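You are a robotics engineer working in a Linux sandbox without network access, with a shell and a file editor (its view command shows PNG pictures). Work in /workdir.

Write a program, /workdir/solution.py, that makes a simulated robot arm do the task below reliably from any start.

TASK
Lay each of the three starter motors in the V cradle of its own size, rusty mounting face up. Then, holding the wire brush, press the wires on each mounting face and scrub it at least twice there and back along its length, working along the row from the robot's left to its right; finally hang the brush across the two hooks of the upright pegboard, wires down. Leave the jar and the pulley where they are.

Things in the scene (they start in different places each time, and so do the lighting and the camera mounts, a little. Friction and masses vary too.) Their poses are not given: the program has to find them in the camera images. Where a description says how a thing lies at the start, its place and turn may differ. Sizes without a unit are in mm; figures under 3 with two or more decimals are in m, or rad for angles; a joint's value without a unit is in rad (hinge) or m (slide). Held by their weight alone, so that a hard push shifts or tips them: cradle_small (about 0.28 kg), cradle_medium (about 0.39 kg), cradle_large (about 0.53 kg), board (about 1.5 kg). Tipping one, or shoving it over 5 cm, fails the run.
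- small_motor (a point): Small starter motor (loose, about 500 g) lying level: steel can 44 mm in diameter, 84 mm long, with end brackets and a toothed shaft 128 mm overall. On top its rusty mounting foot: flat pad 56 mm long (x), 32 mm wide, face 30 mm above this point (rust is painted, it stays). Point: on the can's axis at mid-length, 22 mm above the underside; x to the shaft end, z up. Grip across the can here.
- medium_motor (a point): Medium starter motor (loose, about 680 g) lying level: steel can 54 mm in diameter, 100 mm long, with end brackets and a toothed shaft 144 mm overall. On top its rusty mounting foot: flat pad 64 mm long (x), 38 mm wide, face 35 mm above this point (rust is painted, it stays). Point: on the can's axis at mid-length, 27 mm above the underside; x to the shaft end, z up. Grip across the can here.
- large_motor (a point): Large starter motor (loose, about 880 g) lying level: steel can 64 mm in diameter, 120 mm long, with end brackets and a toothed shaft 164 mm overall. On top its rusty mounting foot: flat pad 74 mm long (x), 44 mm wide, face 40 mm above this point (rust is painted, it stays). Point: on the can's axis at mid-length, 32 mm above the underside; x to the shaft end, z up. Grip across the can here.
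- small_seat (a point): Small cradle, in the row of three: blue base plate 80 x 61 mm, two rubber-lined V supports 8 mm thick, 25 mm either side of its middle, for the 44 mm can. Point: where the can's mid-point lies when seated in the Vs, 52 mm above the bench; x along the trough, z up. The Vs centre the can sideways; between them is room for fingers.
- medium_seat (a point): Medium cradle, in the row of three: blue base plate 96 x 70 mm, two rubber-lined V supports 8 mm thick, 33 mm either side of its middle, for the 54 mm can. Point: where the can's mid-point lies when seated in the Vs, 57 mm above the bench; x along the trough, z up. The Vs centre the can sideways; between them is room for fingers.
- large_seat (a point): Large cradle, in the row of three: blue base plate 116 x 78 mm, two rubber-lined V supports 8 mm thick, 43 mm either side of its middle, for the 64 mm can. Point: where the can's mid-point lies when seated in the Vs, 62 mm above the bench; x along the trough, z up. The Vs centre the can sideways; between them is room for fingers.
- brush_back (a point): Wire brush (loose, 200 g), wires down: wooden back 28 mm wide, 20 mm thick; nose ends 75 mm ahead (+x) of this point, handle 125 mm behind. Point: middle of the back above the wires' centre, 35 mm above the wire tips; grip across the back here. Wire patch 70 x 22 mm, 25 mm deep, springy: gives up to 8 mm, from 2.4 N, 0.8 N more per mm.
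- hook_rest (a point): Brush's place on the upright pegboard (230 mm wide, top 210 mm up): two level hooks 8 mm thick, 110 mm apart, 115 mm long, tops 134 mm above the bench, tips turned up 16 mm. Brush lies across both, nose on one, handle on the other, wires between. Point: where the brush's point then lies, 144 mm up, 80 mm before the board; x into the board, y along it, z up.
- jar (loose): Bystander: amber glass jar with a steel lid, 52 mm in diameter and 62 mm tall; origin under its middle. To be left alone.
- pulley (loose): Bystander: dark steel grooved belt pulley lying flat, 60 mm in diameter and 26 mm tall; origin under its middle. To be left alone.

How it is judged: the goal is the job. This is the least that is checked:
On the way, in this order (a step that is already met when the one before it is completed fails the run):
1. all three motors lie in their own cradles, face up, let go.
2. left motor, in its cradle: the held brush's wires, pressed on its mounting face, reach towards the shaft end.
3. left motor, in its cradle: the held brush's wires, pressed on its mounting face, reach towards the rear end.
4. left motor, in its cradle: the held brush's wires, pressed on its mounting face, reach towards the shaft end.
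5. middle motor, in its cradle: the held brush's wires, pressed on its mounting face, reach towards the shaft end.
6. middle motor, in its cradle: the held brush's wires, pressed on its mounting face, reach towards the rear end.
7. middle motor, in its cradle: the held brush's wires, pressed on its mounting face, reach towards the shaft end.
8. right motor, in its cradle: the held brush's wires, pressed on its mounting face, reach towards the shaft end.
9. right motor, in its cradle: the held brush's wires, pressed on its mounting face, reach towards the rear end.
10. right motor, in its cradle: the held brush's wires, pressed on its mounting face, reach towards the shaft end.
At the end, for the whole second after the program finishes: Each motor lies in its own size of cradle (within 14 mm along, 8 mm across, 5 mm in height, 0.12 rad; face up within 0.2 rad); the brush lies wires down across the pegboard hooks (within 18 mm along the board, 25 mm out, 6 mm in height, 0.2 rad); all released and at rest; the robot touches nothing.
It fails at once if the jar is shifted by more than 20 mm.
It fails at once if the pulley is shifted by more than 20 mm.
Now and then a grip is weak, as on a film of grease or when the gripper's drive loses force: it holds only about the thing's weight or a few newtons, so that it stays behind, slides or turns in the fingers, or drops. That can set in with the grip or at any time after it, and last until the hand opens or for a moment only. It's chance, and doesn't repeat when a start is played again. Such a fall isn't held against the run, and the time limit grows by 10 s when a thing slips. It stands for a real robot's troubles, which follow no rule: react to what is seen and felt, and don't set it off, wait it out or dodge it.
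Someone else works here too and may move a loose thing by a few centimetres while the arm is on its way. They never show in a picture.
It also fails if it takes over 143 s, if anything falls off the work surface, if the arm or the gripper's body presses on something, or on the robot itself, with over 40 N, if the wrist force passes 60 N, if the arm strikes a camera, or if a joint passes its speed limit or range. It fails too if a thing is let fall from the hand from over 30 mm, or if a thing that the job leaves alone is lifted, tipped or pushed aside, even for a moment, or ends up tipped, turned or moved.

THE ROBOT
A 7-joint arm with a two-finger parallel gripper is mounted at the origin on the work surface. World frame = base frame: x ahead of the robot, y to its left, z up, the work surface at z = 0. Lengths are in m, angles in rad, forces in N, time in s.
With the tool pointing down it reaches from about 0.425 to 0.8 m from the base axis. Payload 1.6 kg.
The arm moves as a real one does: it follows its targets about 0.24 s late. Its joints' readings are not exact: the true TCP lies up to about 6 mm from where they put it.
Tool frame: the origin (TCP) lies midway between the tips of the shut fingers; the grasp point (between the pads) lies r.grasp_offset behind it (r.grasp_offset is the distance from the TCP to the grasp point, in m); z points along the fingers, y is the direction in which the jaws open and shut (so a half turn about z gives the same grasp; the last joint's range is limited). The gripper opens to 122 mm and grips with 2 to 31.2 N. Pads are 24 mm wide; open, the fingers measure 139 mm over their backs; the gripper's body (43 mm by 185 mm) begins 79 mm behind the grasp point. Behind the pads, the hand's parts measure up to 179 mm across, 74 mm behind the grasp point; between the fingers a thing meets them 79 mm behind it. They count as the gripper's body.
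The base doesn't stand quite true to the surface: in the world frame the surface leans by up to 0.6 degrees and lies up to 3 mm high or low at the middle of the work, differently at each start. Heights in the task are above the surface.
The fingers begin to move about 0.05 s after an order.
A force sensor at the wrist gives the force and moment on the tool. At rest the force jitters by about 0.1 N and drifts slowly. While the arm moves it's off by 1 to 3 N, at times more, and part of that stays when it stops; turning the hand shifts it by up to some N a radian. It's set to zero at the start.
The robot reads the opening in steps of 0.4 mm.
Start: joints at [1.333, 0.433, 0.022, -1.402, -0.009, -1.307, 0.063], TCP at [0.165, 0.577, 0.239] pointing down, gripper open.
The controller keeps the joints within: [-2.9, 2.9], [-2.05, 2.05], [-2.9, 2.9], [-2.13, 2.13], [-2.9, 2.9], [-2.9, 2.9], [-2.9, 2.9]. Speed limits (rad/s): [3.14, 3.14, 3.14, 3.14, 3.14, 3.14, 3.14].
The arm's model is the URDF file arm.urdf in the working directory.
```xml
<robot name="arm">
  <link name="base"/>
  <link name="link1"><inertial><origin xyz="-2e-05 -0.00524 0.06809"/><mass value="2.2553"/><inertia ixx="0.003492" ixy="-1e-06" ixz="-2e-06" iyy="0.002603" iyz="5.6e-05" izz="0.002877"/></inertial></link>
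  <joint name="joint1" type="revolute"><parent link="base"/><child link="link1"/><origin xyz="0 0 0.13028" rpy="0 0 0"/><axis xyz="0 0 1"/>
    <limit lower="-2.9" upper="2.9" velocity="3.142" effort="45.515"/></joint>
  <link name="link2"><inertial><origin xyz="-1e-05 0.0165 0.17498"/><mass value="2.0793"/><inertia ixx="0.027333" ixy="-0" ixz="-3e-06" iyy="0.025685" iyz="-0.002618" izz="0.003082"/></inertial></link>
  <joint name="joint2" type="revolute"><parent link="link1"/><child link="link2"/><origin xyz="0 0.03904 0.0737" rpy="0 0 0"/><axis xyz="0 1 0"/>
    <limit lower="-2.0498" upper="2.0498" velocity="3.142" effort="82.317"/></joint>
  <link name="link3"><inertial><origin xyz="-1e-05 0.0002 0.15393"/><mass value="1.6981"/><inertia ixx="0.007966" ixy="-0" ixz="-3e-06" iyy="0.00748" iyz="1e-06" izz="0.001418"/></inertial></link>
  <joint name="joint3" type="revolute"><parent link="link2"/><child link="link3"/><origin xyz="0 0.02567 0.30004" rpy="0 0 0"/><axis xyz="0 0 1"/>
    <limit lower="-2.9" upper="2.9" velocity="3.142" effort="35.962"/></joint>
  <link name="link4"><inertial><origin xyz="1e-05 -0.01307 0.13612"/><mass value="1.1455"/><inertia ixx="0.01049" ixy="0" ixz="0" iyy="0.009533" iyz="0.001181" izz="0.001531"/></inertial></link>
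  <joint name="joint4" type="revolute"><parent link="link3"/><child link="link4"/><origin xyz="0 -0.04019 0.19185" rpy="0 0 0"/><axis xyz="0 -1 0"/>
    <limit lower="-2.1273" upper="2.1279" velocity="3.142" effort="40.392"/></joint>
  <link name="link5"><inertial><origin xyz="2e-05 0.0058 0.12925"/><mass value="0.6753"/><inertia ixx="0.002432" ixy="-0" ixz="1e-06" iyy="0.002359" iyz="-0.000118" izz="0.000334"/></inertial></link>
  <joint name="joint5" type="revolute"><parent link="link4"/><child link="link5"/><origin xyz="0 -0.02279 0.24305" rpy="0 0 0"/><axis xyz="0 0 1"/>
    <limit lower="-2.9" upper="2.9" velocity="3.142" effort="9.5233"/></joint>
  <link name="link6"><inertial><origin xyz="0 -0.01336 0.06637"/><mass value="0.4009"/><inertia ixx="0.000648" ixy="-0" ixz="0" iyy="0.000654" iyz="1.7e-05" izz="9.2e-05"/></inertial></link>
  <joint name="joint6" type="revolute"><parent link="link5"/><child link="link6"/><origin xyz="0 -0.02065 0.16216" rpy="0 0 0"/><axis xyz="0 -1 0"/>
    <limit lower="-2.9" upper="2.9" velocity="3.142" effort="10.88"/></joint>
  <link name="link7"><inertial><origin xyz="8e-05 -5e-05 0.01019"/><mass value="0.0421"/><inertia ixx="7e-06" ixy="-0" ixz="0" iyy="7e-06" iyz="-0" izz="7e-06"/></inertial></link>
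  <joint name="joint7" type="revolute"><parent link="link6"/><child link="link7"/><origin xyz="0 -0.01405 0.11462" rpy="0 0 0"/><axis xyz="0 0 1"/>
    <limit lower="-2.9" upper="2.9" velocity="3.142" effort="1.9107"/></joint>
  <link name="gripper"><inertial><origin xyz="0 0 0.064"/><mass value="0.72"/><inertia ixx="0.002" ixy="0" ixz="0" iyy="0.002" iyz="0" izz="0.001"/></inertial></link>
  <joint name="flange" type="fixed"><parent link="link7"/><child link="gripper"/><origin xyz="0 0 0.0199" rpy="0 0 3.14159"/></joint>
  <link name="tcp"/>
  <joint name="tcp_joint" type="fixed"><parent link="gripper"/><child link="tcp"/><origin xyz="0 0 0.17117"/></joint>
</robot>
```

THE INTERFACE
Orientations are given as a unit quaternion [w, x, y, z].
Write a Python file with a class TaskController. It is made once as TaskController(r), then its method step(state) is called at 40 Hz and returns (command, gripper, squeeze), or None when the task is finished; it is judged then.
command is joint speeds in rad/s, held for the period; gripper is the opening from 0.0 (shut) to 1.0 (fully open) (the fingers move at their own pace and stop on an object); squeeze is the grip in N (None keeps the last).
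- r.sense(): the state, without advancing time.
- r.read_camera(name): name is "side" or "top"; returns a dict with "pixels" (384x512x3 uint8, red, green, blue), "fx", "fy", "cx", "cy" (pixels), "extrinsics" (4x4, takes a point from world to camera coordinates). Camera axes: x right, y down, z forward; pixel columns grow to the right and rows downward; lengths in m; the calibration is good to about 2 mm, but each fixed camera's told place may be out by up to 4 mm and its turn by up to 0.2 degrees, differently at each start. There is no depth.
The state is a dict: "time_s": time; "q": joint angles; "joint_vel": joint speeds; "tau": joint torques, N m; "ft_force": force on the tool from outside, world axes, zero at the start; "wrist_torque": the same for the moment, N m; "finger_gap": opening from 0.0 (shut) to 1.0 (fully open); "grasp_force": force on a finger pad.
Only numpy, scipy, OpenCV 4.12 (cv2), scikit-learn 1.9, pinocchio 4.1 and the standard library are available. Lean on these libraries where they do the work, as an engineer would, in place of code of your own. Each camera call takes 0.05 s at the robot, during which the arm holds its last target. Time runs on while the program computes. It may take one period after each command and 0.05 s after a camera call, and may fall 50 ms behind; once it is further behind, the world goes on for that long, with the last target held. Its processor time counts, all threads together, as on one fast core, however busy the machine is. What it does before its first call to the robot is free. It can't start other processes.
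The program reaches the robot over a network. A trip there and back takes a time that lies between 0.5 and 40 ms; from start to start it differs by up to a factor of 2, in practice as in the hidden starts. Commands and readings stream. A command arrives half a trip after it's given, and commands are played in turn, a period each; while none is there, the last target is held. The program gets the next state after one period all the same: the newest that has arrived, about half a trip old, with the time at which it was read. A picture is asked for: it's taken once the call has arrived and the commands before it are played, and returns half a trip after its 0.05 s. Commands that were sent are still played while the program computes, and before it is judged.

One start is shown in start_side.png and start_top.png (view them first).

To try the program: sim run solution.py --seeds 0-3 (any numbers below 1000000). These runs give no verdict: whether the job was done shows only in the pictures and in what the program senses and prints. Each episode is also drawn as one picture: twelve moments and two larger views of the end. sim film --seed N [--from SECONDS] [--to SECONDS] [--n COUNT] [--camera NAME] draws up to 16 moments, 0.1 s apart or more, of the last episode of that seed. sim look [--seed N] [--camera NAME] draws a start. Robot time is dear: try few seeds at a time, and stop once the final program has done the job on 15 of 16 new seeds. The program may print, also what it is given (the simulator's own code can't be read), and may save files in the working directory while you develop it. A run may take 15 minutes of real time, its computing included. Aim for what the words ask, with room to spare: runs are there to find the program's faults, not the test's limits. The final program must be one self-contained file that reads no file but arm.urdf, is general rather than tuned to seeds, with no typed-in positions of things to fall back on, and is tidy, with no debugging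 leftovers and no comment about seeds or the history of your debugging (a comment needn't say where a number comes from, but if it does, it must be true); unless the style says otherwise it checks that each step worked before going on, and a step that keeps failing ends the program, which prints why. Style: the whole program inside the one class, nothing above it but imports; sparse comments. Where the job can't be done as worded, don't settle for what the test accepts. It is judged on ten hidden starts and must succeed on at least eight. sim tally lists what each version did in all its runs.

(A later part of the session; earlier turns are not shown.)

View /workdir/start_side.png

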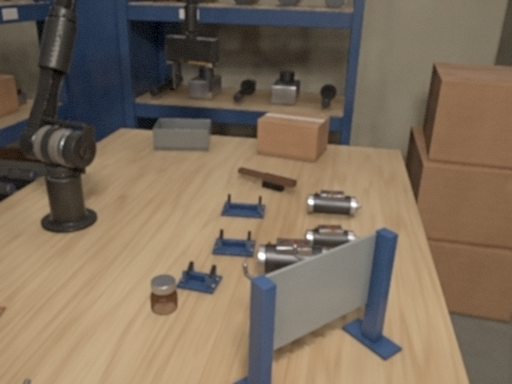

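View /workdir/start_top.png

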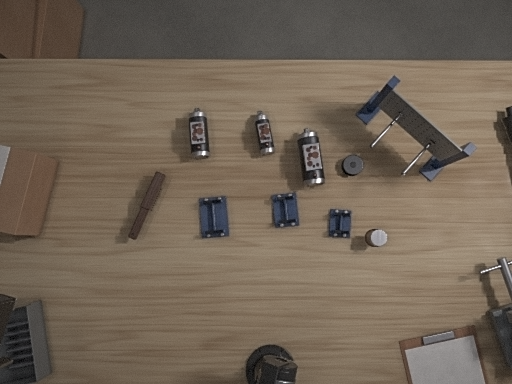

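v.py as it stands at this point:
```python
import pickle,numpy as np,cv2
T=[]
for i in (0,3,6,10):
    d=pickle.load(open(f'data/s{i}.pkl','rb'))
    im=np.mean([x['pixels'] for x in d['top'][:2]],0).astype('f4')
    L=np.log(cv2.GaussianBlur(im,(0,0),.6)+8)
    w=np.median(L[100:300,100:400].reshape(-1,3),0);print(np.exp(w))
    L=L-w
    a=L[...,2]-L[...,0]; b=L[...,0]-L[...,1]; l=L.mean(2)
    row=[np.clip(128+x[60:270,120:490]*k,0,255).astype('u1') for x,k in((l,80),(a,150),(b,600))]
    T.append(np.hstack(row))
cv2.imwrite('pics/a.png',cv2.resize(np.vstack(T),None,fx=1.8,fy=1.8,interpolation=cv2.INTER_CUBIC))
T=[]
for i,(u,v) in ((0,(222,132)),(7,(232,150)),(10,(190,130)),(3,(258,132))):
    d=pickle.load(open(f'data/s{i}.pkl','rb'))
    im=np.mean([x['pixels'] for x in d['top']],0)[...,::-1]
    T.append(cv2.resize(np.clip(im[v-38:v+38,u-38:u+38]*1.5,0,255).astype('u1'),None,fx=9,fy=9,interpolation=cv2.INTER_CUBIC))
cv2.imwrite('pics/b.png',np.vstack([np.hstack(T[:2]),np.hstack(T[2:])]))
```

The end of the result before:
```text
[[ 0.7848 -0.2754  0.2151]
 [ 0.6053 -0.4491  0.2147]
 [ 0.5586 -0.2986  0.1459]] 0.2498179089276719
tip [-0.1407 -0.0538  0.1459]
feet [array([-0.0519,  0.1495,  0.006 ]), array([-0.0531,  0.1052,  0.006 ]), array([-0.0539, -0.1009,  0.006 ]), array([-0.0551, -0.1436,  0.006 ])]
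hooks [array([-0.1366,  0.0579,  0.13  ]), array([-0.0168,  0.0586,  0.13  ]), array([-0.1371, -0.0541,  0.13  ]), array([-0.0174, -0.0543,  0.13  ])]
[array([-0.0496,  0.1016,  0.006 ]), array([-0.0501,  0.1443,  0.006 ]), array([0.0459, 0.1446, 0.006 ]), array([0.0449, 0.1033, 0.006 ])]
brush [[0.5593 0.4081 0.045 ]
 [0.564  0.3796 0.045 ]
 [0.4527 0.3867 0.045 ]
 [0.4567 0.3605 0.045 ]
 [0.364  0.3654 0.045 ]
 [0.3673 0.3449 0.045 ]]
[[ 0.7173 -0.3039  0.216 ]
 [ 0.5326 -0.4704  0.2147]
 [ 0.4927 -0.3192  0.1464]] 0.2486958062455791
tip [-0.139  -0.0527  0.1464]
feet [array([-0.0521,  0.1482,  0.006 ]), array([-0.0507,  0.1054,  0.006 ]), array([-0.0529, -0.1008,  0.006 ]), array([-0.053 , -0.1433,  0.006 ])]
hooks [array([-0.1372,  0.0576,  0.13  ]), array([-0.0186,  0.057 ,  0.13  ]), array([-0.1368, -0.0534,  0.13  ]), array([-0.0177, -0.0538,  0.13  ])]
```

```bash
cd /workdir; cat > core.py <<'E'
import itertools

import cv2
import numpy as np
import pinocchio as pin
from scipy.optimize import linear_sum_assignment, minimize


class TaskController:
    DT = 0.025
    OPENING = 0.122
    # radius, can length, pad length, pad width, cradle plate, seat height, mass
    MOTORS = {
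        "small": dict(radius=0.022, can=0.084, pad=(0.056, 0.032), plate=(0.080, 0.061), seat=0.052, mass=0.50),
        "medium": dict(radius=0.027, can=0.100, pad=(0.064, 0.038), plate=(0.096, 0.070), seat=0.057, mass=0.68),
        "large": dict(radius=0.032, can=0.120, pad=(0.074, 0.044), plate=(0.116, 0.078), seat=0.062, mass=0.88),
    }
    BRUSH = [((0.0195, 0, 0), (0.0555, 0.014, 0.010)), ((-0.0805, 0, 0), (0.0445, 0.011, 0.008))]
    BOARD = [((0.098, y, z), half) for y in (-0.125, 0.125)
             for z, half in ((-0.0365, (0.014, 0.014, 0.1075)), (-0.141, (0.050, 0.022, 0.003)))]

    def __init__(self, r):
        cv2.setNumThreads(1)
        self.r = r
        self.model = pin.buildModelFromUrdf("arm.urdf")
        tcp = self.model.frames[self.model.getFrameId("tcp")]
        flip = pin.SE3(np.diag([-1.0, 1, -1]), np.array([0, 0, -r.grasp_offset]))
        self.hand = self.model.addFrame(pin.Frame("hand", tcp.parentJoint, tcp.placement * flip, pin.FrameType.OP_FRAME))
        self.data = self.model.createData()

    @staticmethod
    def frame(pose):
        return pin.SE3(pin.rpy.rpyToMatrix(np.array(pose[3:], float)), np.array(pose[:3], float))

    def fk(self, q):
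        pin.framesForwardKinematics(self.model, self.data, q)
        return self.data.oMf[self.hand].copy()

    def picture(self, name, count=1):
        shots = [self.r.read_camera(name) for _ in range(count)]
        shot = shots[0]
        rgb = sum(s["pixels"].astype(np.float32) for s in shots) / count
        rgb = cv2.GaussianBlur(rgb, (0, 0), 0.6) + 8
        rgb /= np.median(rgb[130:330:4, 100:400:4].reshape(-1, 3), axis=0)
        log = cv2.log(rgb)
        maps = cv2.transform(log, np.float32([[0, 0, 0], [-1, 0, 1], [1, -1, 0]]))
        maps[..., 0] = cv2.transform(rgb, np.float32([[0.4, 0.5, 0.1]]))
        ext = np.array(shot["extrinsics"])
        lens = np.array([[shot["fx"], 0, shot["cx"]], [0, shot["fy"], shot["cy"]], [0, 0, 1]])
        return dict(maps=maps, soft=cv2.GaussianBlur(maps, (0, 0), 1.2), matrix=lens @ ext[:3], focal=shot["fx"],
                    eye=-ext[:3, :3].T @ ext[:3, 3], clear=np.ones(maps.shape[:2], np.float32))

    @staticmethod
    def project(view, points):
        h = points @ view["matrix"][:, :3].T + view["matrix"][:, 3]
        return h[..., :2] / h[..., 2:]

    @staticmethod
    def unproject(view, mask, z):
        rows, cols = np.nonzero(mask)
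        rays = np.c_[cols, rows, np.ones(len(rows))] @ np.linalg.inv(view["matrix"][:, :3]).T
        return view["eye"] + rays * (z - view["eye"][2]) / rays[:, 2:]

    def sample(self, view, layer, points):
        uv = self.project(view, points).astype(np.float32)
        values = cv2.remap(view[layer], uv.reshape(-1, uv.shape[-2], 2), None, cv2.INTER_LINEAR)
        return values.reshape(uv.shape[:-1] + view[layer].shape[2:])

    @staticmethod
    def edge(points, tangent, outward, contrast, eye):
        normal = np.cross(points - eye, tangent)
        normal *= (np.sign(normal @ outward) * np.linalg.norm(points - eye, axis=1) / np.linalg.norm(normal, axis=1))[:, None]
        return np.c_[points, normal, np.tile(contrast, (len(points), 1))]

    def line(self, middle, half, outward, contrast, eye, spacing=0.008):
        count = max(2, round(2 * np.linalg.norm(half) / spacing))
        along = (np.arange(count) * 2 + 1) / count - 1
        return self.edge(middle + np.outer(along, half), half, outward, contrast, eye)

    def outline(self, boxes, contrast, eye):
        rows = []
        for centre, half in boxes:
            axes = np.diag(half)
            for k, s, t in itertools.product(range(3), (-1, 1), (-1, 1)):
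                a, b = s * axes[k - 1], t * axes[k - 2]
                middle = centre + a + b
                if (a @ (eye - middle)) * (b @ (eye - middle)) < 0:
                    rows.append(self.line(middle, axes[k], a + b, contrast, eye))
        rows = np.vstack(rows)
        beyond = rows[:, :3] + 0.003 * rows[:, 3:6]
        for centre, half in boxes:
            hits = np.array([(centre + s * np.array(half) - eye) / (beyond - eye + 1e-12) for s in (-1, 1)])
            free = hits.min(0).max(1) > hits.max(0).min(1)
            rows, beyond = rows[free], beyond[free]
        return rows

    def edges(self, thing, eye):
        kind, _, size = thing.partition(" ")
        if kind == "brush":
            return self.outline(self.BRUSH, (-2, 0, 10), eye)
        if kind == "board":
            return self.outline(self.BOARD, (0, 3, 0), eye)
        spec = self.MOTORS[size]
        x, y, z = np.eye(3)
        if kind in ("cradle", "pad"):
            length, width = np.array(spec["plate" if kind == "cradle" else "pad"]) / 2
            top = z * (0.006 - spec["seat"] if kind == "cradle" else spec["radius"] + 0.008)
            contrast = (-1, 2, 0) if kind == "cradle" else (4, 0, 0)
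            return np.vstack([self.line(top + s * a, b, s * a, contrast, eye, 0.005)
                              for a, b in itertools.permutations((length * x, width * y)) for s in (-1, 1)])
        radius, half = spec["radius"], spec["can"] / 2
        facing = eye * (0, 1, 1) / np.linalg.norm(eye[1:])
        across = np.cross(x, facing)
        turn = np.linspace(-0.9, 0.9, 9)[:, None]
        rim = radius * (np.cos(turn) * facing + np.sin(turn) * across)
        rows = [self.line(s * radius * across, half * x, s * across, (-3, 4, 0), eye) for s in (-1, 1)]
        rows += [self.edge(rim + s * half * x, np.cross(x, rim), s * x, (-3, 0, 0), eye) for s in (-1, 1)]
        return np.vstack(rows)

    def edge_match(self, view, rows, rotation, places, coarse=False):
        layer, reach = ("soft", 1.6) if coarse else ("maps", 0.8)
        step = rows[:, 3:6] * reach / view["focal"]
        points = np.vstack([rows[:, :3] - step, rows[:, :3] + step]) @ rotation.T + places[:, None]
        inner, outer = np.split(self.sample(view, layer, points), 2, axis=1)
        contrast = np.einsum("pnc,nc->pn", inner - outer, rows[:, 6:])
        return (contrast / (1 + abs(contrast))).mean(1)

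    def visible_edges(self, view, thing, pose):
        frame = self.frame(pose)
        rows = self.edges(thing, frame.actInv(view["eye"]))
        clear = self.sample(view, "clear", rows[:, :3] @ frame.rotation.T + frame.translation) > 0.5
        return rows[clear], clear.mean()

    def refine(self, view, thing, pose, free=(0, 1, 5)):
        rows, share = self.visible_edges(view, thing, pose)
        if share < 0.3:
            return pose, 0.0
        basis = np.diag([0.002] * 3 + [0.06, 0.03, 0.03])[list(free)]
        simplex = np.vstack([np.zeros(len(free)), np.eye(len(free))])

        def cost(change, coarse):
            frame = self.frame(pose + change @ basis)
            return -self.edge_match(view, rows, frame.rotation, frame.translation[None], coarse)[0]

        for coarse, size in ((True, 1.0), (False, 0.4)):
            fit = minimize(cost, simplex[0], (coarse,), "Nelder-Mead",
                           options=dict(initial_simplex=simplex * size, xatol=0.2 * size, fatol=1))
            pose = pose + fit.x @ basis
        return pose, -fit.fun

    def search(self, view, thing, places, yaws, keep=1):
        if not len(places):
            return []
        poses = [np.r_[places.mean(0), 0, 0, yaw] for yaw in yaws]
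        scores = np.array([self.edge_match(view, self.edges(thing, f.actInv(view["eye"]))[::2], f.rotation, places, True)
                           for f in map(self.frame, poses)])
        found = []
        for _ in range(keep):
            i, j = np.unravel_index(scores.argmax(), scores.shape)
            found.append(self.refine(view, thing, np.r_[places[j], 0, 0, yaws[i]]))
            scores[:, np.linalg.norm(places - places[j], axis=1) < 0.012] = -1
        return sorted(found, key=lambda fit: -fit[1])

    def places(self, view, mask, z):
        mask = mask & (view["clear"] > 0)
        mask[::2] = mask[:, ::2] = False
        points = self.unproject(view, mask, z)
        reach = np.hypot(points[:, 0], points[:, 1])
        return points[(reach > 0.33) & (reach < 0.86) & (points[:, 0] > 0.25) & (abs(points[:, 1]) < 0.55)]
E
cat > tv.py <<'E'
import pickle,numpy as np,cv2,time,sys
from core import *
np.set_printoptions(precision=4,suppress=True,linewidth=170)
class R:
    grasp_offset=.0115
    def __init__(s,i):s.d=pickle.load(open(f'data/s{i}.pkl','rb'));s.k=0
    def read_camera(s,n):s.k+=1;return s.d[n][s.k%len(s.d[n])]
def draw(c,v,im,th,p,k=4):
    f=c.frame(p);r=c.edges(th,f.actInv(v['eye']))
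    for u in c.project(v,r[:,:3]@f.rotation.T+f.translation):cv2.circle(im,tuple(int(a) for a in (u+.5)*k),1,(0,255,0),-1)
if __name__=='__main__':
  O=[]
  for i in range(12):
    r=R(i);c=TaskController(r);t=time.process_time();v=c.picture('top',2);print('seed',i,time.process_time()-t)
    if i==0:print(c.fk(r.d['st']['q']))
    im=cv2.resize(r.d['top'][0]['pixels'][...,::-1],None,fx=4,fy=4,interpolation=cv2.INTER_CUBIC)
    l,b,red=cv2.split(v['soft'])
    def go(th,m,z,yaws,keep):
        t=time.process_time();P=c.places(v,m,z);F=c.search(v,th,P,yaws,keep);draw(c,v,im,th,F[0][0])
        print(' ',th,len(P),F[0][0][[0,1,5]],[(round(float(f[1]),2),int(1000*np.linalg.norm(f[0][:2]-F[0][0][:2]))) for f in F],round(time.process_time()-t,2));return F[0][0]
    for n,s in c.MOTORS.items():
        p=go('can '+n,(cv2.blur(b,(13,13))>.05)&(b<.4)&(cv2.blur(l,(13,13))<.95),s['radius'],np.arange(-8,8)*np.pi/16,4)
        q=c.refine(v,'pad '+n,p,(0,3,5));print('     pad',q[0]-p,q[1]);draw(c,v,im,'pad '+n,q[0])
        go('cradle '+n,cv2.blur(b,(13,13))>.4,s['seat'],np.arange(-8,8)*np.pi/16,2)
    go('brush',(red>.05)&(l<.75),.035,np.arange(-24,24)*np.pi/24,3)
    O.append(im[240:1080,440:2000])
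  cv2.imwrite('pics/a.png',np.vstack([O[2],O[10]]))
E
OMP_NUM_THREADS=1 python tv.py
```

```text
seed 0 0.01705794999999999
  R =
  -0.272474    0.962134  0.00745583
  -0.962113   -0.272531  0.00805461
 0.00978156 -0.00497868     0.99994
  p = 0.161564  0.57832 0.243667

  can small 2411 [0.6809 0.1839 0.1754] [(0.47, 0), (0.29, 448), (0.25, 308), (0.24, 444)] 0.1
     pad [0.0002 0.     0.     0.0516 0.     0.0171] 0.40552282079528723
  cradle small 639 [ 0.4929 -0.1549 -0.1139] [(0.36, 0), (0.28, 199)] 0.04
  can medium 2430 [ 0.6441 -0.1104 -0.2411] [(0.48, 0), (0.31, 27), (0.27, 182), (0.23, 162)] 0.13
     pad [ 0.0008  0.      0.      0.0001  0.     -0.0041] 0.6327345970847758
  cradle medium 639 [0.4239 0.0318 0.0476] [(0.38, 0), (0.28, 125)] 0.04
  can large 2445 [0.6785 0.0919 0.0556] [(0.47, 0), (0.29, 209), (0.28, 210), (0.27, 27)] 0.13
     pad [ 0.0003  0.      0.      0.0162  0.     -0.007 ] 0.6262001105313463
  cradle large 639 [ 0.4537  0.1526 -0.1196] [(0.39, 0), (0.39, 0)] 0.05
  brush 239 [0.4884 0.3807 0.2008] [(0.55, 0), (0.54, 0), (0.33, 49)] 0.09
seed 1 0.005185089999999892
  can small 2446 [ 0.5994  0.1046 -0.192 ] [(0.42, 0), (0.28, 215), (0.28, 215), (0.27, 360)] 0.09
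     pad [0.0001 0.     0.     0.0514 0.     0.0214] 0.4334809360224574
  cradle small 615 [0.4705 0.0227 0.109 ] [(0.36, 0), (0.27, 172)] 0.04
  can medium 2447 [0.5975 0.2737 0.136 ] [(0.42, 0), (0.42, 0), (0.3, 171), (0.26, 531)] 0.09
     pad [ 0.0001  0.      0.      0.0904  0.     -0.0191] 0.4554963041912509
  cradle medium 615 [ 0.4219 -0.1452 -0.017 ] [(0.35, 0), (0.31, 348)] 0.04
  can large 2451 [ 0.6775 -0.0889  0.2256] [(0.42, 0), (0.31, 366), (0.28, 364), (0.22, 216)] 0.1
     pad [ 0.0007  0.      0.     -0.0488  0.      0.    ] 0.5895032755219737
  cradle large 616 [0.4467 0.2021 0.0046] [(0.41, 0), (0.41, 0)] 0.04
  brush 156 [0.4706 0.3705 0.3994] [(0.49, 0), (0.49, 0), (0.39, 49)] 0.08
seed 2 0.006166939999999954
  can small 2480 [0.6945 0.052  0.2304] [(0.46, 0), (0.29, 483), (0.29, 340), (0.24, 327)] 0.09
     pad [ 0.0014  0.      0.     -0.0428  0.     -0.0232] 0.4685316772816371
  cradle small 517 [ 0.4713  0.0964 -0.101 ] [(0.36, 0), (0.29, 138)] 0.03
  can medium 2483 [ 0.6317 -0.0791 -0.0744] [(0.46, 0), (0.28, 146), (0.23, 183), (0.22, 206)] 0.1
     pad [ 0.0014  0.      0.     -0.0229  0.     -0.0124] 0.5396036811525543
  cradle medium 517 [ 0.4538 -0.0421 -0.1092] [(0.38, 0), (0.3, 104)] 0.04
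  can large 2486 [ 0.6119  0.1938 -0.0975] [(0.44, 0), (0.44, 0), (0.3, 279), (0.3, 169)] 0.11
     pad [ 0.0004  0.      0.      0.0416  0.     -0.0152] 0.5850240643310554
  cradle large 517 [ 0.4454 -0.1466 -0.0887] [(0.39, 0), (0.39, 0)] 0.04
  brush 189 [0.4368 0.3691 0.3013] [(0.53, 0), (0.53, 0), (0.38, 18)] 0.08
seed 3 0.0036266000000000354
  can small 2290 [ 0.6219  0.274  -0.115 ] [(0.42, 0), (0.27, 537), (0.27, 231), (0.25, 38)] 0.08
     pad [ 0.0009  0.      0.     -0.1339  0.      0.0036] 0.5778503028063385
  cradle small 570 [0.4541 0.0037 0.0231] [(0.35, 0), (0.28, 198)] 0.03
  can medium 2300 [ 0.6054 -0.1129 -0.2527] [(0.47, 0), (0.27, 376), (0.26, 374), (0.24, 152)] 0.09
     pad [ 0.001   0.      0.     -0.0152  0.     -0.0096] 0.5524473221545149
  cradle medium 570 [ 0.3982 -0.1856 -0.0806] [(0.37, 0), (0.27, 352)] 0.04
  can large 2300 [0.6567 0.0604 0.1932] [(0.46, 0), (0.31, 210), (0.29, 17), (0.26, 202)] 0.1
     pad [ 0.0002  0.      0.     -0.0008  0.     -0.0074] 0.6793276044134361
  cradle large 571 [ 0.4787  0.1556 -0.0006] [(0.36, 0), (0.36, 0)] 0.05
  brush 211 [0.4112 0.3479 0.319 ] [(0.45, 0), (0.32, 49), (0.32, 26)] 0.09
seed 4 0.0037406799999999407
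  can small 2285 [0.6186 0.27   0.231 ] [(0.48, 0), (0.36, 230), (0.32, 674), (0.22, 552)] 0.09
     pad [ 0.0003  0.      0.      0.0866  0.     -0.0033] 0.362246116964865
  cradle small 578 [ 0.4332  0.1302 -0.105 ] [(0.37, 0), (0.3, 136)] 0.03
  can medium 2285 [ 0.6034 -0.1209  0.095 ] [(0.49, 0), (0.35, 27), (0.31, 48), (0.27, 165)] 0.09
     pad [ 0.0002  0.      0.     -0.0468  0.      0.0029] 0.6044258018767854
  cradle medium 578 [ 0.4846  0.0068 -0.0839] [(0.37, 0), (0.3, 229)] 0.04
  can large 2285 [ 0.6909  0.0662 -0.0007] [(0.49, 0), (0.49, 0), (0.34, 34), (0.29, 208)] 0.1
     pad [ 0.0009  0.      0.      0.0115  0.     -0.0143] 0.6202351720847954
  cradle large 578 [ 0.3917 -0.2049 -0.007 ] [(0.39, 0), (0.39, 0)] 0.04
  brush 214 [0.4938 0.3545 0.1456] [(0.51, 0), (0.51, 0), (0.36, 49)] 0.08
seed 5 0.006075819999999954
  can small 2377 [ 0.6837  0.057  -0.0612] [(0.45, 0), (0.31, 372), (0.3, 218), (0.29, 109)] 0.09
     pad [0.0011 0.     0.     0.013  0.     0.028 ] 0.5489735213469423
  cradle small 665 [ 0.4728 -0.079  -0.0619] [(0.39, 0), (0.3, 288)] 0.04
  can medium 2380 [ 0.665  -0.027   0.0162] [(0.44, 0), (0.3, 80), (0.25, 297), (0.23, 83)] 0.1
     pad [ 0.0007  0.      0.     -0.0122  0.      0.0001] 0.6192827418227048
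  cradle medium 666 [ 0.4319  0.2093 -0.1095] [(0.39, 0), (0.3, 184)] 0.04
  can large 2385 [0.6267 0.2679 0.0896] [(0.45, 0), (0.29, 304), (0.28, 301), (0.23, 351)] 0.11
     pad [ 0.0008  0.      0.      0.0654  0.     -0.0099] 0.5046794721337409
  cradle large 667 [ 0.4215  0.0241 -0.0679] [(0.4, 0), (0.4, 0)] 0.05
  brush 76 [ 0.4059  0.3294 -3.083 ] [(0.38, 0), (0.23, 60), (0.23, 59)] 0.07
seed 6 0.004088740000000257
  can small 2288 [ 0.6751 -0.1394 -0.1512] [(0.45, 0), (0.32, 191), (0.28, 278), (0.25, 154)] 0.09
     pad [ 0.0005  0.      0.     -0.0494  0.      0.0055] 0.5190410442213832
  cradle small 293 [ 0.4485 -0.1817 -0.0313] [(0.29, 0), (0.22, 388)] 0.03
  can medium 2312 [ 0.6416  0.2416 -0.1946] [(0.37, 0), (0.36, 460), (0.26, 471), (0.24, 375)] 0.09
     pad [ 0.0003  0.      0.      0.0582  0.     -0.0048] 0.4549685164826591
  cradle medium 293 [ 0.475   0.2057 -0.0394] [(0.3, 0), (0.22, 247)] 0.03
  can large 2326 [0.6488 0.0582 0.0137] [(0.44, 0), (0.32, 298), (0.31, 30), (0.3, 317)] 0.1
     pad [-0.0002  0.      0.     -0.0059  0.     -0.0001] 0.6615131002080759
  cradle large 293 [ 0.4524 -0.0385  0.0833] [(0.31, 0), (0.31, 0)] 0.03
  brush 39 [ 0.4857  0.3444 -0.0058] [(0.45, 0), (0.45, 0), (0.45, 0)] 0.07
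seed 7 0.004066119999999174
  can small 2494 [ 0.6473 -0.1412  0.2436] [(0.48, 0), (0.48, 0), (0.3, 160), (0.3, 191)] 0.09
     pad [ 0.0013  0.      0.     -0.0744  0.      0.0167] 0.35694647053440365
  cradle small 594 [ 0.4334 -0.1993 -0.0767] [(0.38, 0), (0.29, 230)] 0.04
  can medium 2503 [ 0.6235  0.189  -0.1285] [(0.46, 0), (0.3, 509), (0.26, 333), (0.25, 662)] 0.1
     pad [ 0.0005  0.      0.      0.0824  0.     -0.0172] 0.6577966509862545
  cradle medium 594 [0.4752 0.0275 0.0706] [(0.37, 0), (0.28, 129)] 0.04
  can large 2503 [ 0.6209  0.0929 -0.2267] [(0.46, 0), (0.35, 92), (0.34, 11), (0.31, 88)] 0.11
     pad [ 0.0001  0.      0.      0.0299  0.     -0.01  ] 0.7235208629119237
  cradle large 594 [ 0.425   0.1476 -0.049 ] [(0.39, 0), (0.39, 0)] 0.04
  brush 201 [ 0.4968  0.3757 -0.0506] [(0.56, 0), (0.39, 48), (0.39, 33)] 0.09
seed 8 0.0055267800000002865
  can small 2469 [ 0.6421  0.2586 -0.13  ] [(0.43, 0), (0.34, 545), (0.33, 543), (0.25, 524)] 0.1
     pad [0.0006 0.     0.     0.0466 0.     0.0373] 0.4871183977574032
  cradle small 534 [0.4846 0.1873 0.0751] [(0.36, 0), (0.28, 392)] 0.03
  can medium 2469 [0.6447 0.0167 0.1901] [(0.48, 0), (0.31, 27), (0.29, 14), (0.26, 138)] 0.1
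     pad [ 0.0004  0.      0.     -0.0266  0.      0.0138] 0.6961230296053359
  cradle medium 534 [ 0.4163 -0.1976 -0.0476] [(0.36, 0), (0.27, 148)] 0.04
  can large 2469 [ 0.6133 -0.1364 -0.2472] [(0.48, 0), (0.32, 157), (0.31, 165), (0.21, 237)] 0.11
     pad [ 0.0007  0.      0.     -0.011   0.      0.0026] 0.7077962032121775
  cradle large 534 [ 0.4602 -0.0553 -0.0533] [(0.37, 0), (0.37, 0)] 0.04
  brush 251 [ 0.4097  0.2991 -0.14  ] [(0.51, 0), (0.51, 0), (0.37, 49)] 0.09
seed 9 0.003877489999999817
  can small 2347 [ 0.6844 -0.0416  0.1038] [(0.43, 0), (0.32, 212), (0.25, 244), (0.24, 197)] 0.09
     pad [ 0.0007  0.      0.     -0.0521  0.     -0.0056] 0.5568788783588776
  cradle small 561 [ 0.4144 -0.1317  0.0654] [(0.37, 0), (0.3, 162)] 0.03
  can medium 2350 [0.6718 0.2188 0.1385] [(0.44, 0), (0.3, 265), (0.27, 156), (0.26, 263)] 0.1
     pad [ 0.0008  0.      0.      0.0319  0.     -0.0094] 0.5423028651755302
  cradle medium 561 [0.4605 0.0226 0.0988] [(0.39, 0), (0.3, 124)] 0.04
  can large 2352 [0.6915 0.0895 0.2057] [(0.45, 0), (0.32, 26), (0.31, 124), (0.3, 125)] 0.1
     pad [ 0.0011  0.      0.      0.0037  0.     -0.0097] 0.6338109084759925
  cradle large 561 [ 0.4662  0.1475 -0.1074] [(0.41, 0), (0.4, 0)] 0.04
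  brush 228 [ 0.4464  0.3553 -0.3843] [(0.58, 0), (0.58, 0), (0.42, 50)] 0.09
seed 10 0.004101099999999747
  can small 2457 [ 0.6905 -0.0982 -0.1869] [(0.44, 0), (0.28, 331), (0.27, 230), (0.24, 405)] 0.1
     pad [ 0.0002  0.      0.     -0.0153  0.      0.0119] 0.5128232658102426
  cradle small 470 [ 0.4369 -0.195  -0.0723] [(0.34, 0), (0.22, 181)] 0.04
  can medium 2458 [ 0.6224  0.0543 -0.1408] [(0.43, 0), (0.43, 0), (0.3, 28), (0.28, 164)] 0.1
     pad [0.0005 0.     0.     0.0312 0.     0.005 ] 0.5522786055311384
  cradle medium 470 [ 0.4454 -0.0124  0.0784] [(0.33, 0), (0.22, 121)] 0.03
  can large 2469 [0.6559 0.2355 0.0143] [(0.39, 0), (0.32, 487), (0.31, 191), (0.29, 191)] 0.14
     pad [-0.0004  0.      0.      0.0698  0.      0.0031] 0.499521731130485
  cradle large 470 [ 0.4231  0.1073 -0.0388] [(0.34, 0), (0.34, 0)] 0.04
  brush 88 [0.4756 0.2687 0.0741] [(0.47, 0), (0.47, 0), (0.35, 18)] 0.08
seed 11 0.0044243799999996725
  can small 2116 [0.6619 0.0238 0.0798] [(0.45, 0), (0.29, 530), (0.27, 92), (0.25, 322)] 0.09
     pad [ 0.0008  0.      0.     -0.0165  0.      0.0082] 0.6267689382496412
  cradle small 569 [ 0.4465  0.148  -0.107 ] [(0.38, 0), (0.29, 317)] 0.04
  can medium 2116 [0.6241 0.1985 0.2357] [(0.46, 0), (0.46, 0), (0.35, 27), (0.3, 173)] 0.09
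     pad [0.0004 0.     0.     0.0275 0.     0.0021] 0.6412038716896366
  cradle medium 569 [ 0.3882 -0.1643 -0.089 ] [(0.38, 0), (0.28, 139)] 0.04
  can large 2118 [ 0.6716 -0.078  -0.0825] [(0.44, 0), (0.31, 284), (0.3, 283), (0.28, 287)] 0.1
     pad [ 0.0006  0.      0.     -0.0107  0.      0.0037] 0.7098838832487934
  cradle large 569 [ 0.4358 -0.0331  0.0023] [(0.39, 0), (0.39, 0)] 0.05
  brush 188 [0.3928 0.2661 0.2588] [(0.52, 0), (0.42, 49), (0.4, 24)] 0.09
```

View /workdir/pics/a.png

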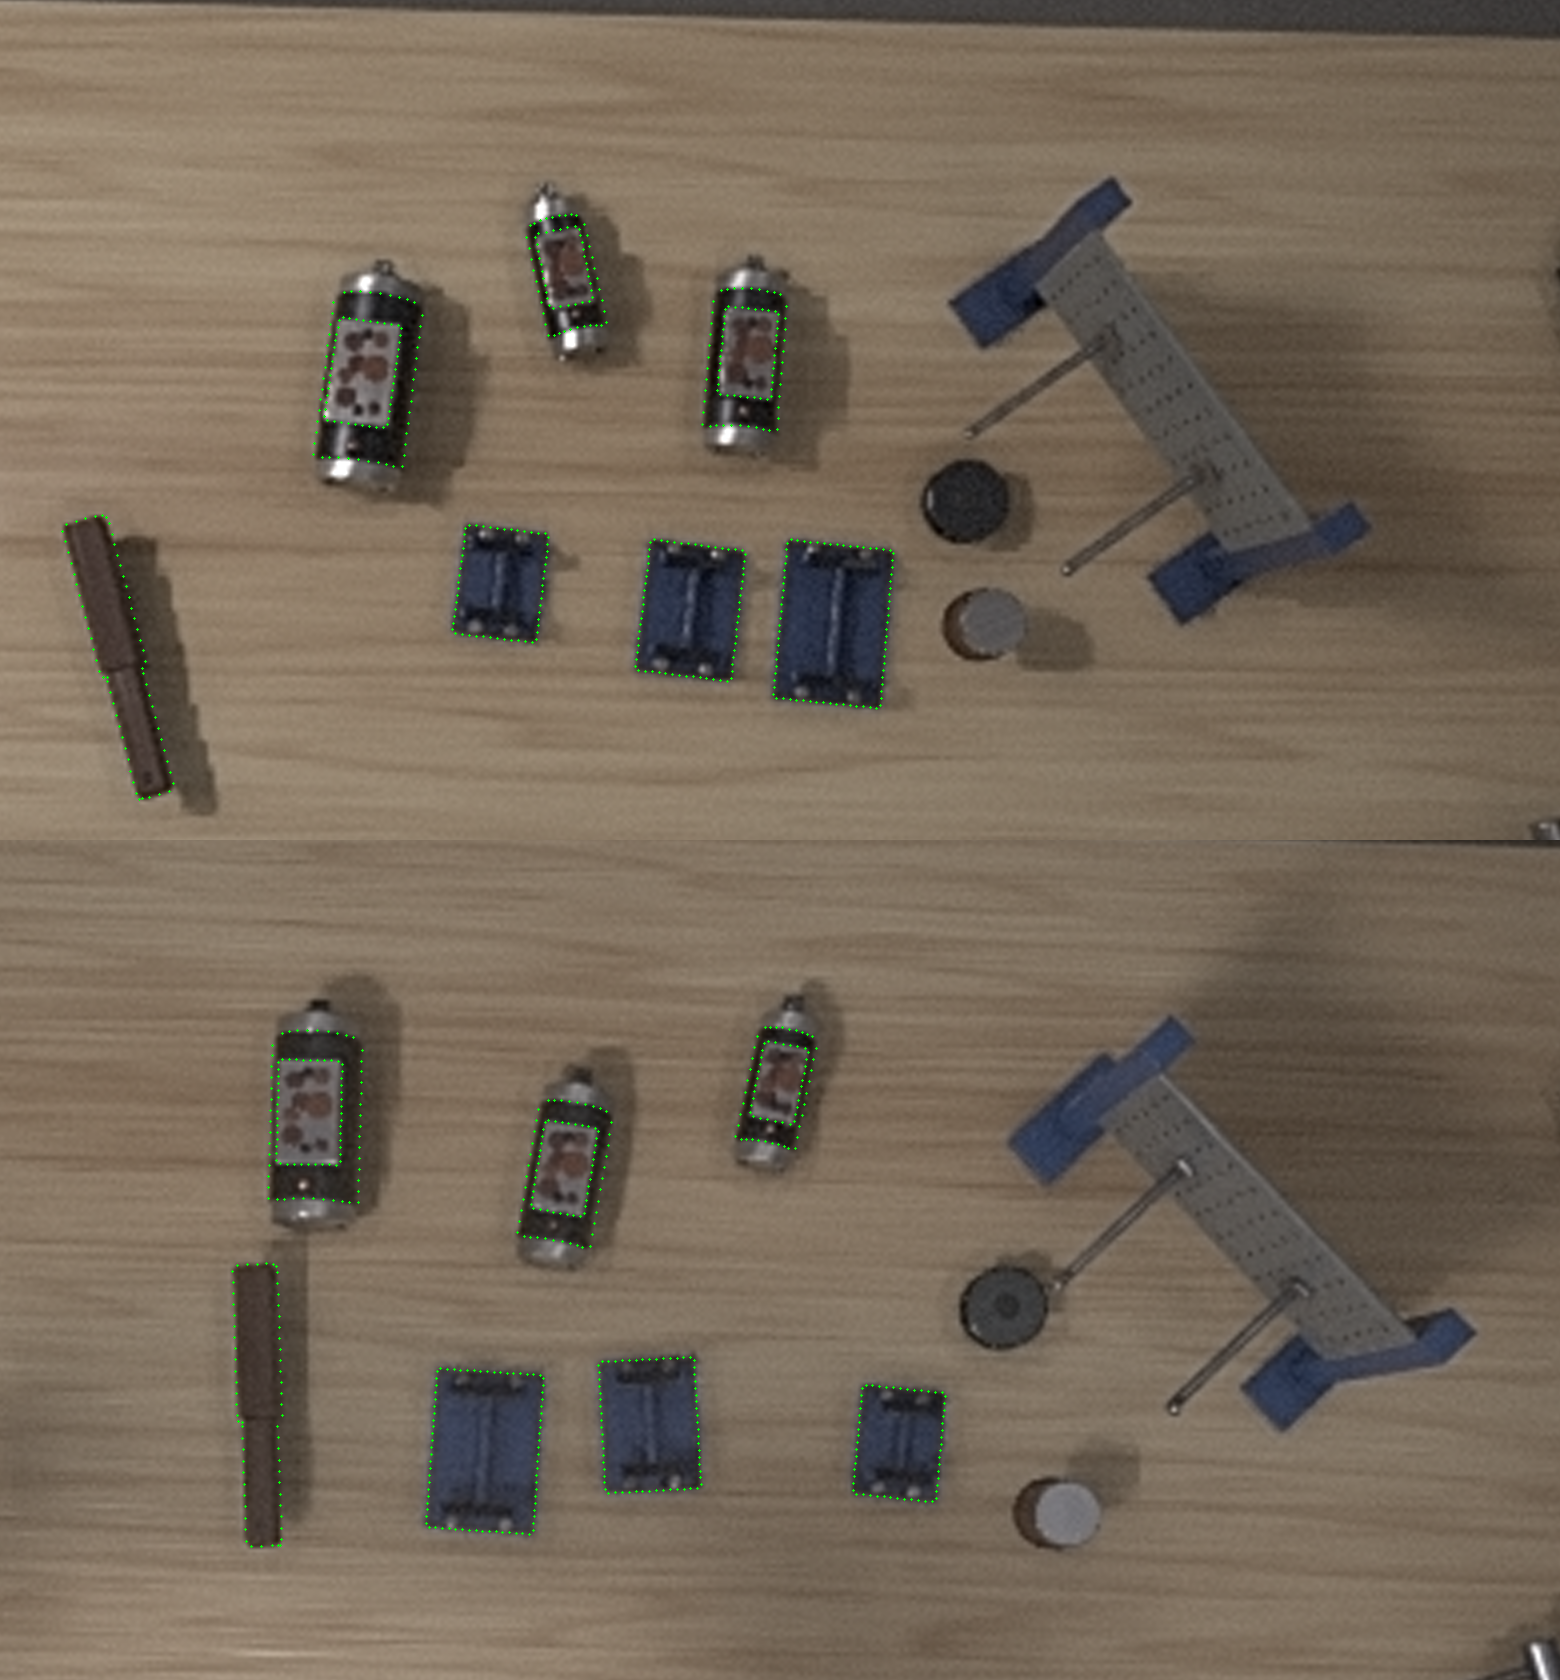

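```bash
cd /workdir; cat > motion.py <<'E'

    def step(self, state):
        self.state = state
        self.now = self.fk(np.array(state["q"]))
        if not hasattr(self, "job"):
            self.q = np.array(state["q"])
            self.goal = np.r_[self.now.translation, pin.rpy.matrixToRpy(self.now.rotation)]
            self.jaws, self.squeeze = self.OPENING, 31.2
            self.job = self.work(); self.log=[]; self.shots=[]; self.tag=''
        speed = next(self.job, None)
        self.log.append(dict(state, qc=self.q.copy(), goal=self.goal.copy(), p=self.now.translation.copy(), jaws=self.jaws, tag=self.tag))
        if speed is None:
            import pickle; pickle.dump((self.log,self.shots),open('data/exp.pkl','wb'))
            return None
        return speed, self.jaws / self.OPENING, self.squeeze

    def servo(self, pose):
        self.goal, target, q = pose, self.frame(pose), self.q.copy()
        q[2] -= 0.03 * q[2]
        for _ in range(2):
            error = pin.log6(self.fk(q).actInv(target)).vector
            jac = pin.computeFrameJacobian(self.model, self.data, q, self.hand)
            q += jac.T @ np.linalg.solve(jac @ jac.T + 1e-5 * np.eye(6), error)
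        speed = (q - self.q) / self.DT
        speed /= max(1, abs(speed).max() / 2.0)
        self.q += speed * self.DT
        return speed

    def wait(self, seconds):
        for _ in range(round(seconds / self.DT)):
            yield np.zeros(7)

    def move(self, pose, T):
        a=self.goal.copy(); n=int(T/self.DT)
        for i in range(1,n+1):
            s=i/n; s=s**3*(10-15*s+6*s*s)
            yield self.servo(a+s*(pose-a))
    def snap(self):
        self.shots.append(dict(top=self.r.read_camera('top'),side=self.r.read_camera('side'),st=self.state,tag=self.tag))
E
cat > exp1.py <<'E'
    def work(self):
        Z=np.eye(6)[2]
        m=np.array([.6441,-.1104,.027,0,0,-.2411]); c=np.array([.4239,.0318,.057,0,0,.0476])
        yield from self.wait(.3)
        self.tag='h0'; yield from self.move(np.array([.55,.25,.15,0,0,0]),2); yield from self.wait(.7); self.snap()
        self.tag='h1'; yield from self.move(np.array([.55,.05,.14,0,-.7,0]),1.5); yield from self.wait(.6); self.snap()
        self.jaws=.09
        self.tag='h2'; yield from self.move(m+.09*Z+[0,0,0,.45,0,0],1.5); yield from self.wait(.6); self.snap()
        self.tag='h3'; yield from self.move(m+.08*Z,1); yield from self.wait(.6); self.snap()
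        self.tag='down'; yield from self.move(m,1.5); yield from self.wait(.6)
        self.tag='close'
        for i in range(45):
            self.jaws-=.001; yield np.zeros(7)
        self.jaws=0; yield from self.wait(.5); self.snap()
        self.tag='lift'; yield from self.move(m+.09*Z,1); yield from self.wait(.6); self.snap()
        self.tag='carry'; yield from self.move(c+.06*Z,1.5); yield from self.move(c+.015*Z,.8); yield from self.wait(.6); self.snap()
        self.tag='seat'
        for i in range(120):
            yield self.servo(self.goal-Z*.00025)
            if self.state['ft_force'][2]>3:break
        self.tag='hold';yield from self.wait(.8); self.snap()
        self.tag='open';self.jaws=.08;yield from self.wait(.6)
        self.tag='up';yield from self.move(c+.1*Z,.8)
        self.tag='away';yield from self.move(np.array([.4884,.3807,.12,0,0,.2]),1.5);yield from self.wait(.6); self.snap()
E
cat core.py motion.py exp1.py > run.py; sim run run.py --seeds 0
cat > pl.py <<'E'
import pickle,numpy as np,cv2
L,S=pickle.load(open('data/exp.pkl','rb'))
cv2.imwrite('pics/a.png',np.vstack([np.hstack([cv2.resize(s[n]['pixels'][20:320,90:440,::-1],None,fx=1.4,fy=1.4) for s in S[k:k+4]]) for k in (0,5) for n in('top','side')]))
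np.set_printoptions(precision=2,suppress=True,linewidth=170)
for i,l in enumerate(L):
    if i%(2 if l['tag'] in('close','seat','hold','open') else 6)==0:print('%.2f'%l['time_s'],l['tag'],(l['goal'][:3]*1e3).round(1),((l['p']-l['goal'][:3])*1e3).round(1),l['ft_force'],l['wrist_torque'],'%.1f %.1f %.1f'%(l['jaws']*1e3,l['finger_gap']*122,l['grasp_force']))
E
python pl.py; python -c "import matplotlib"
```

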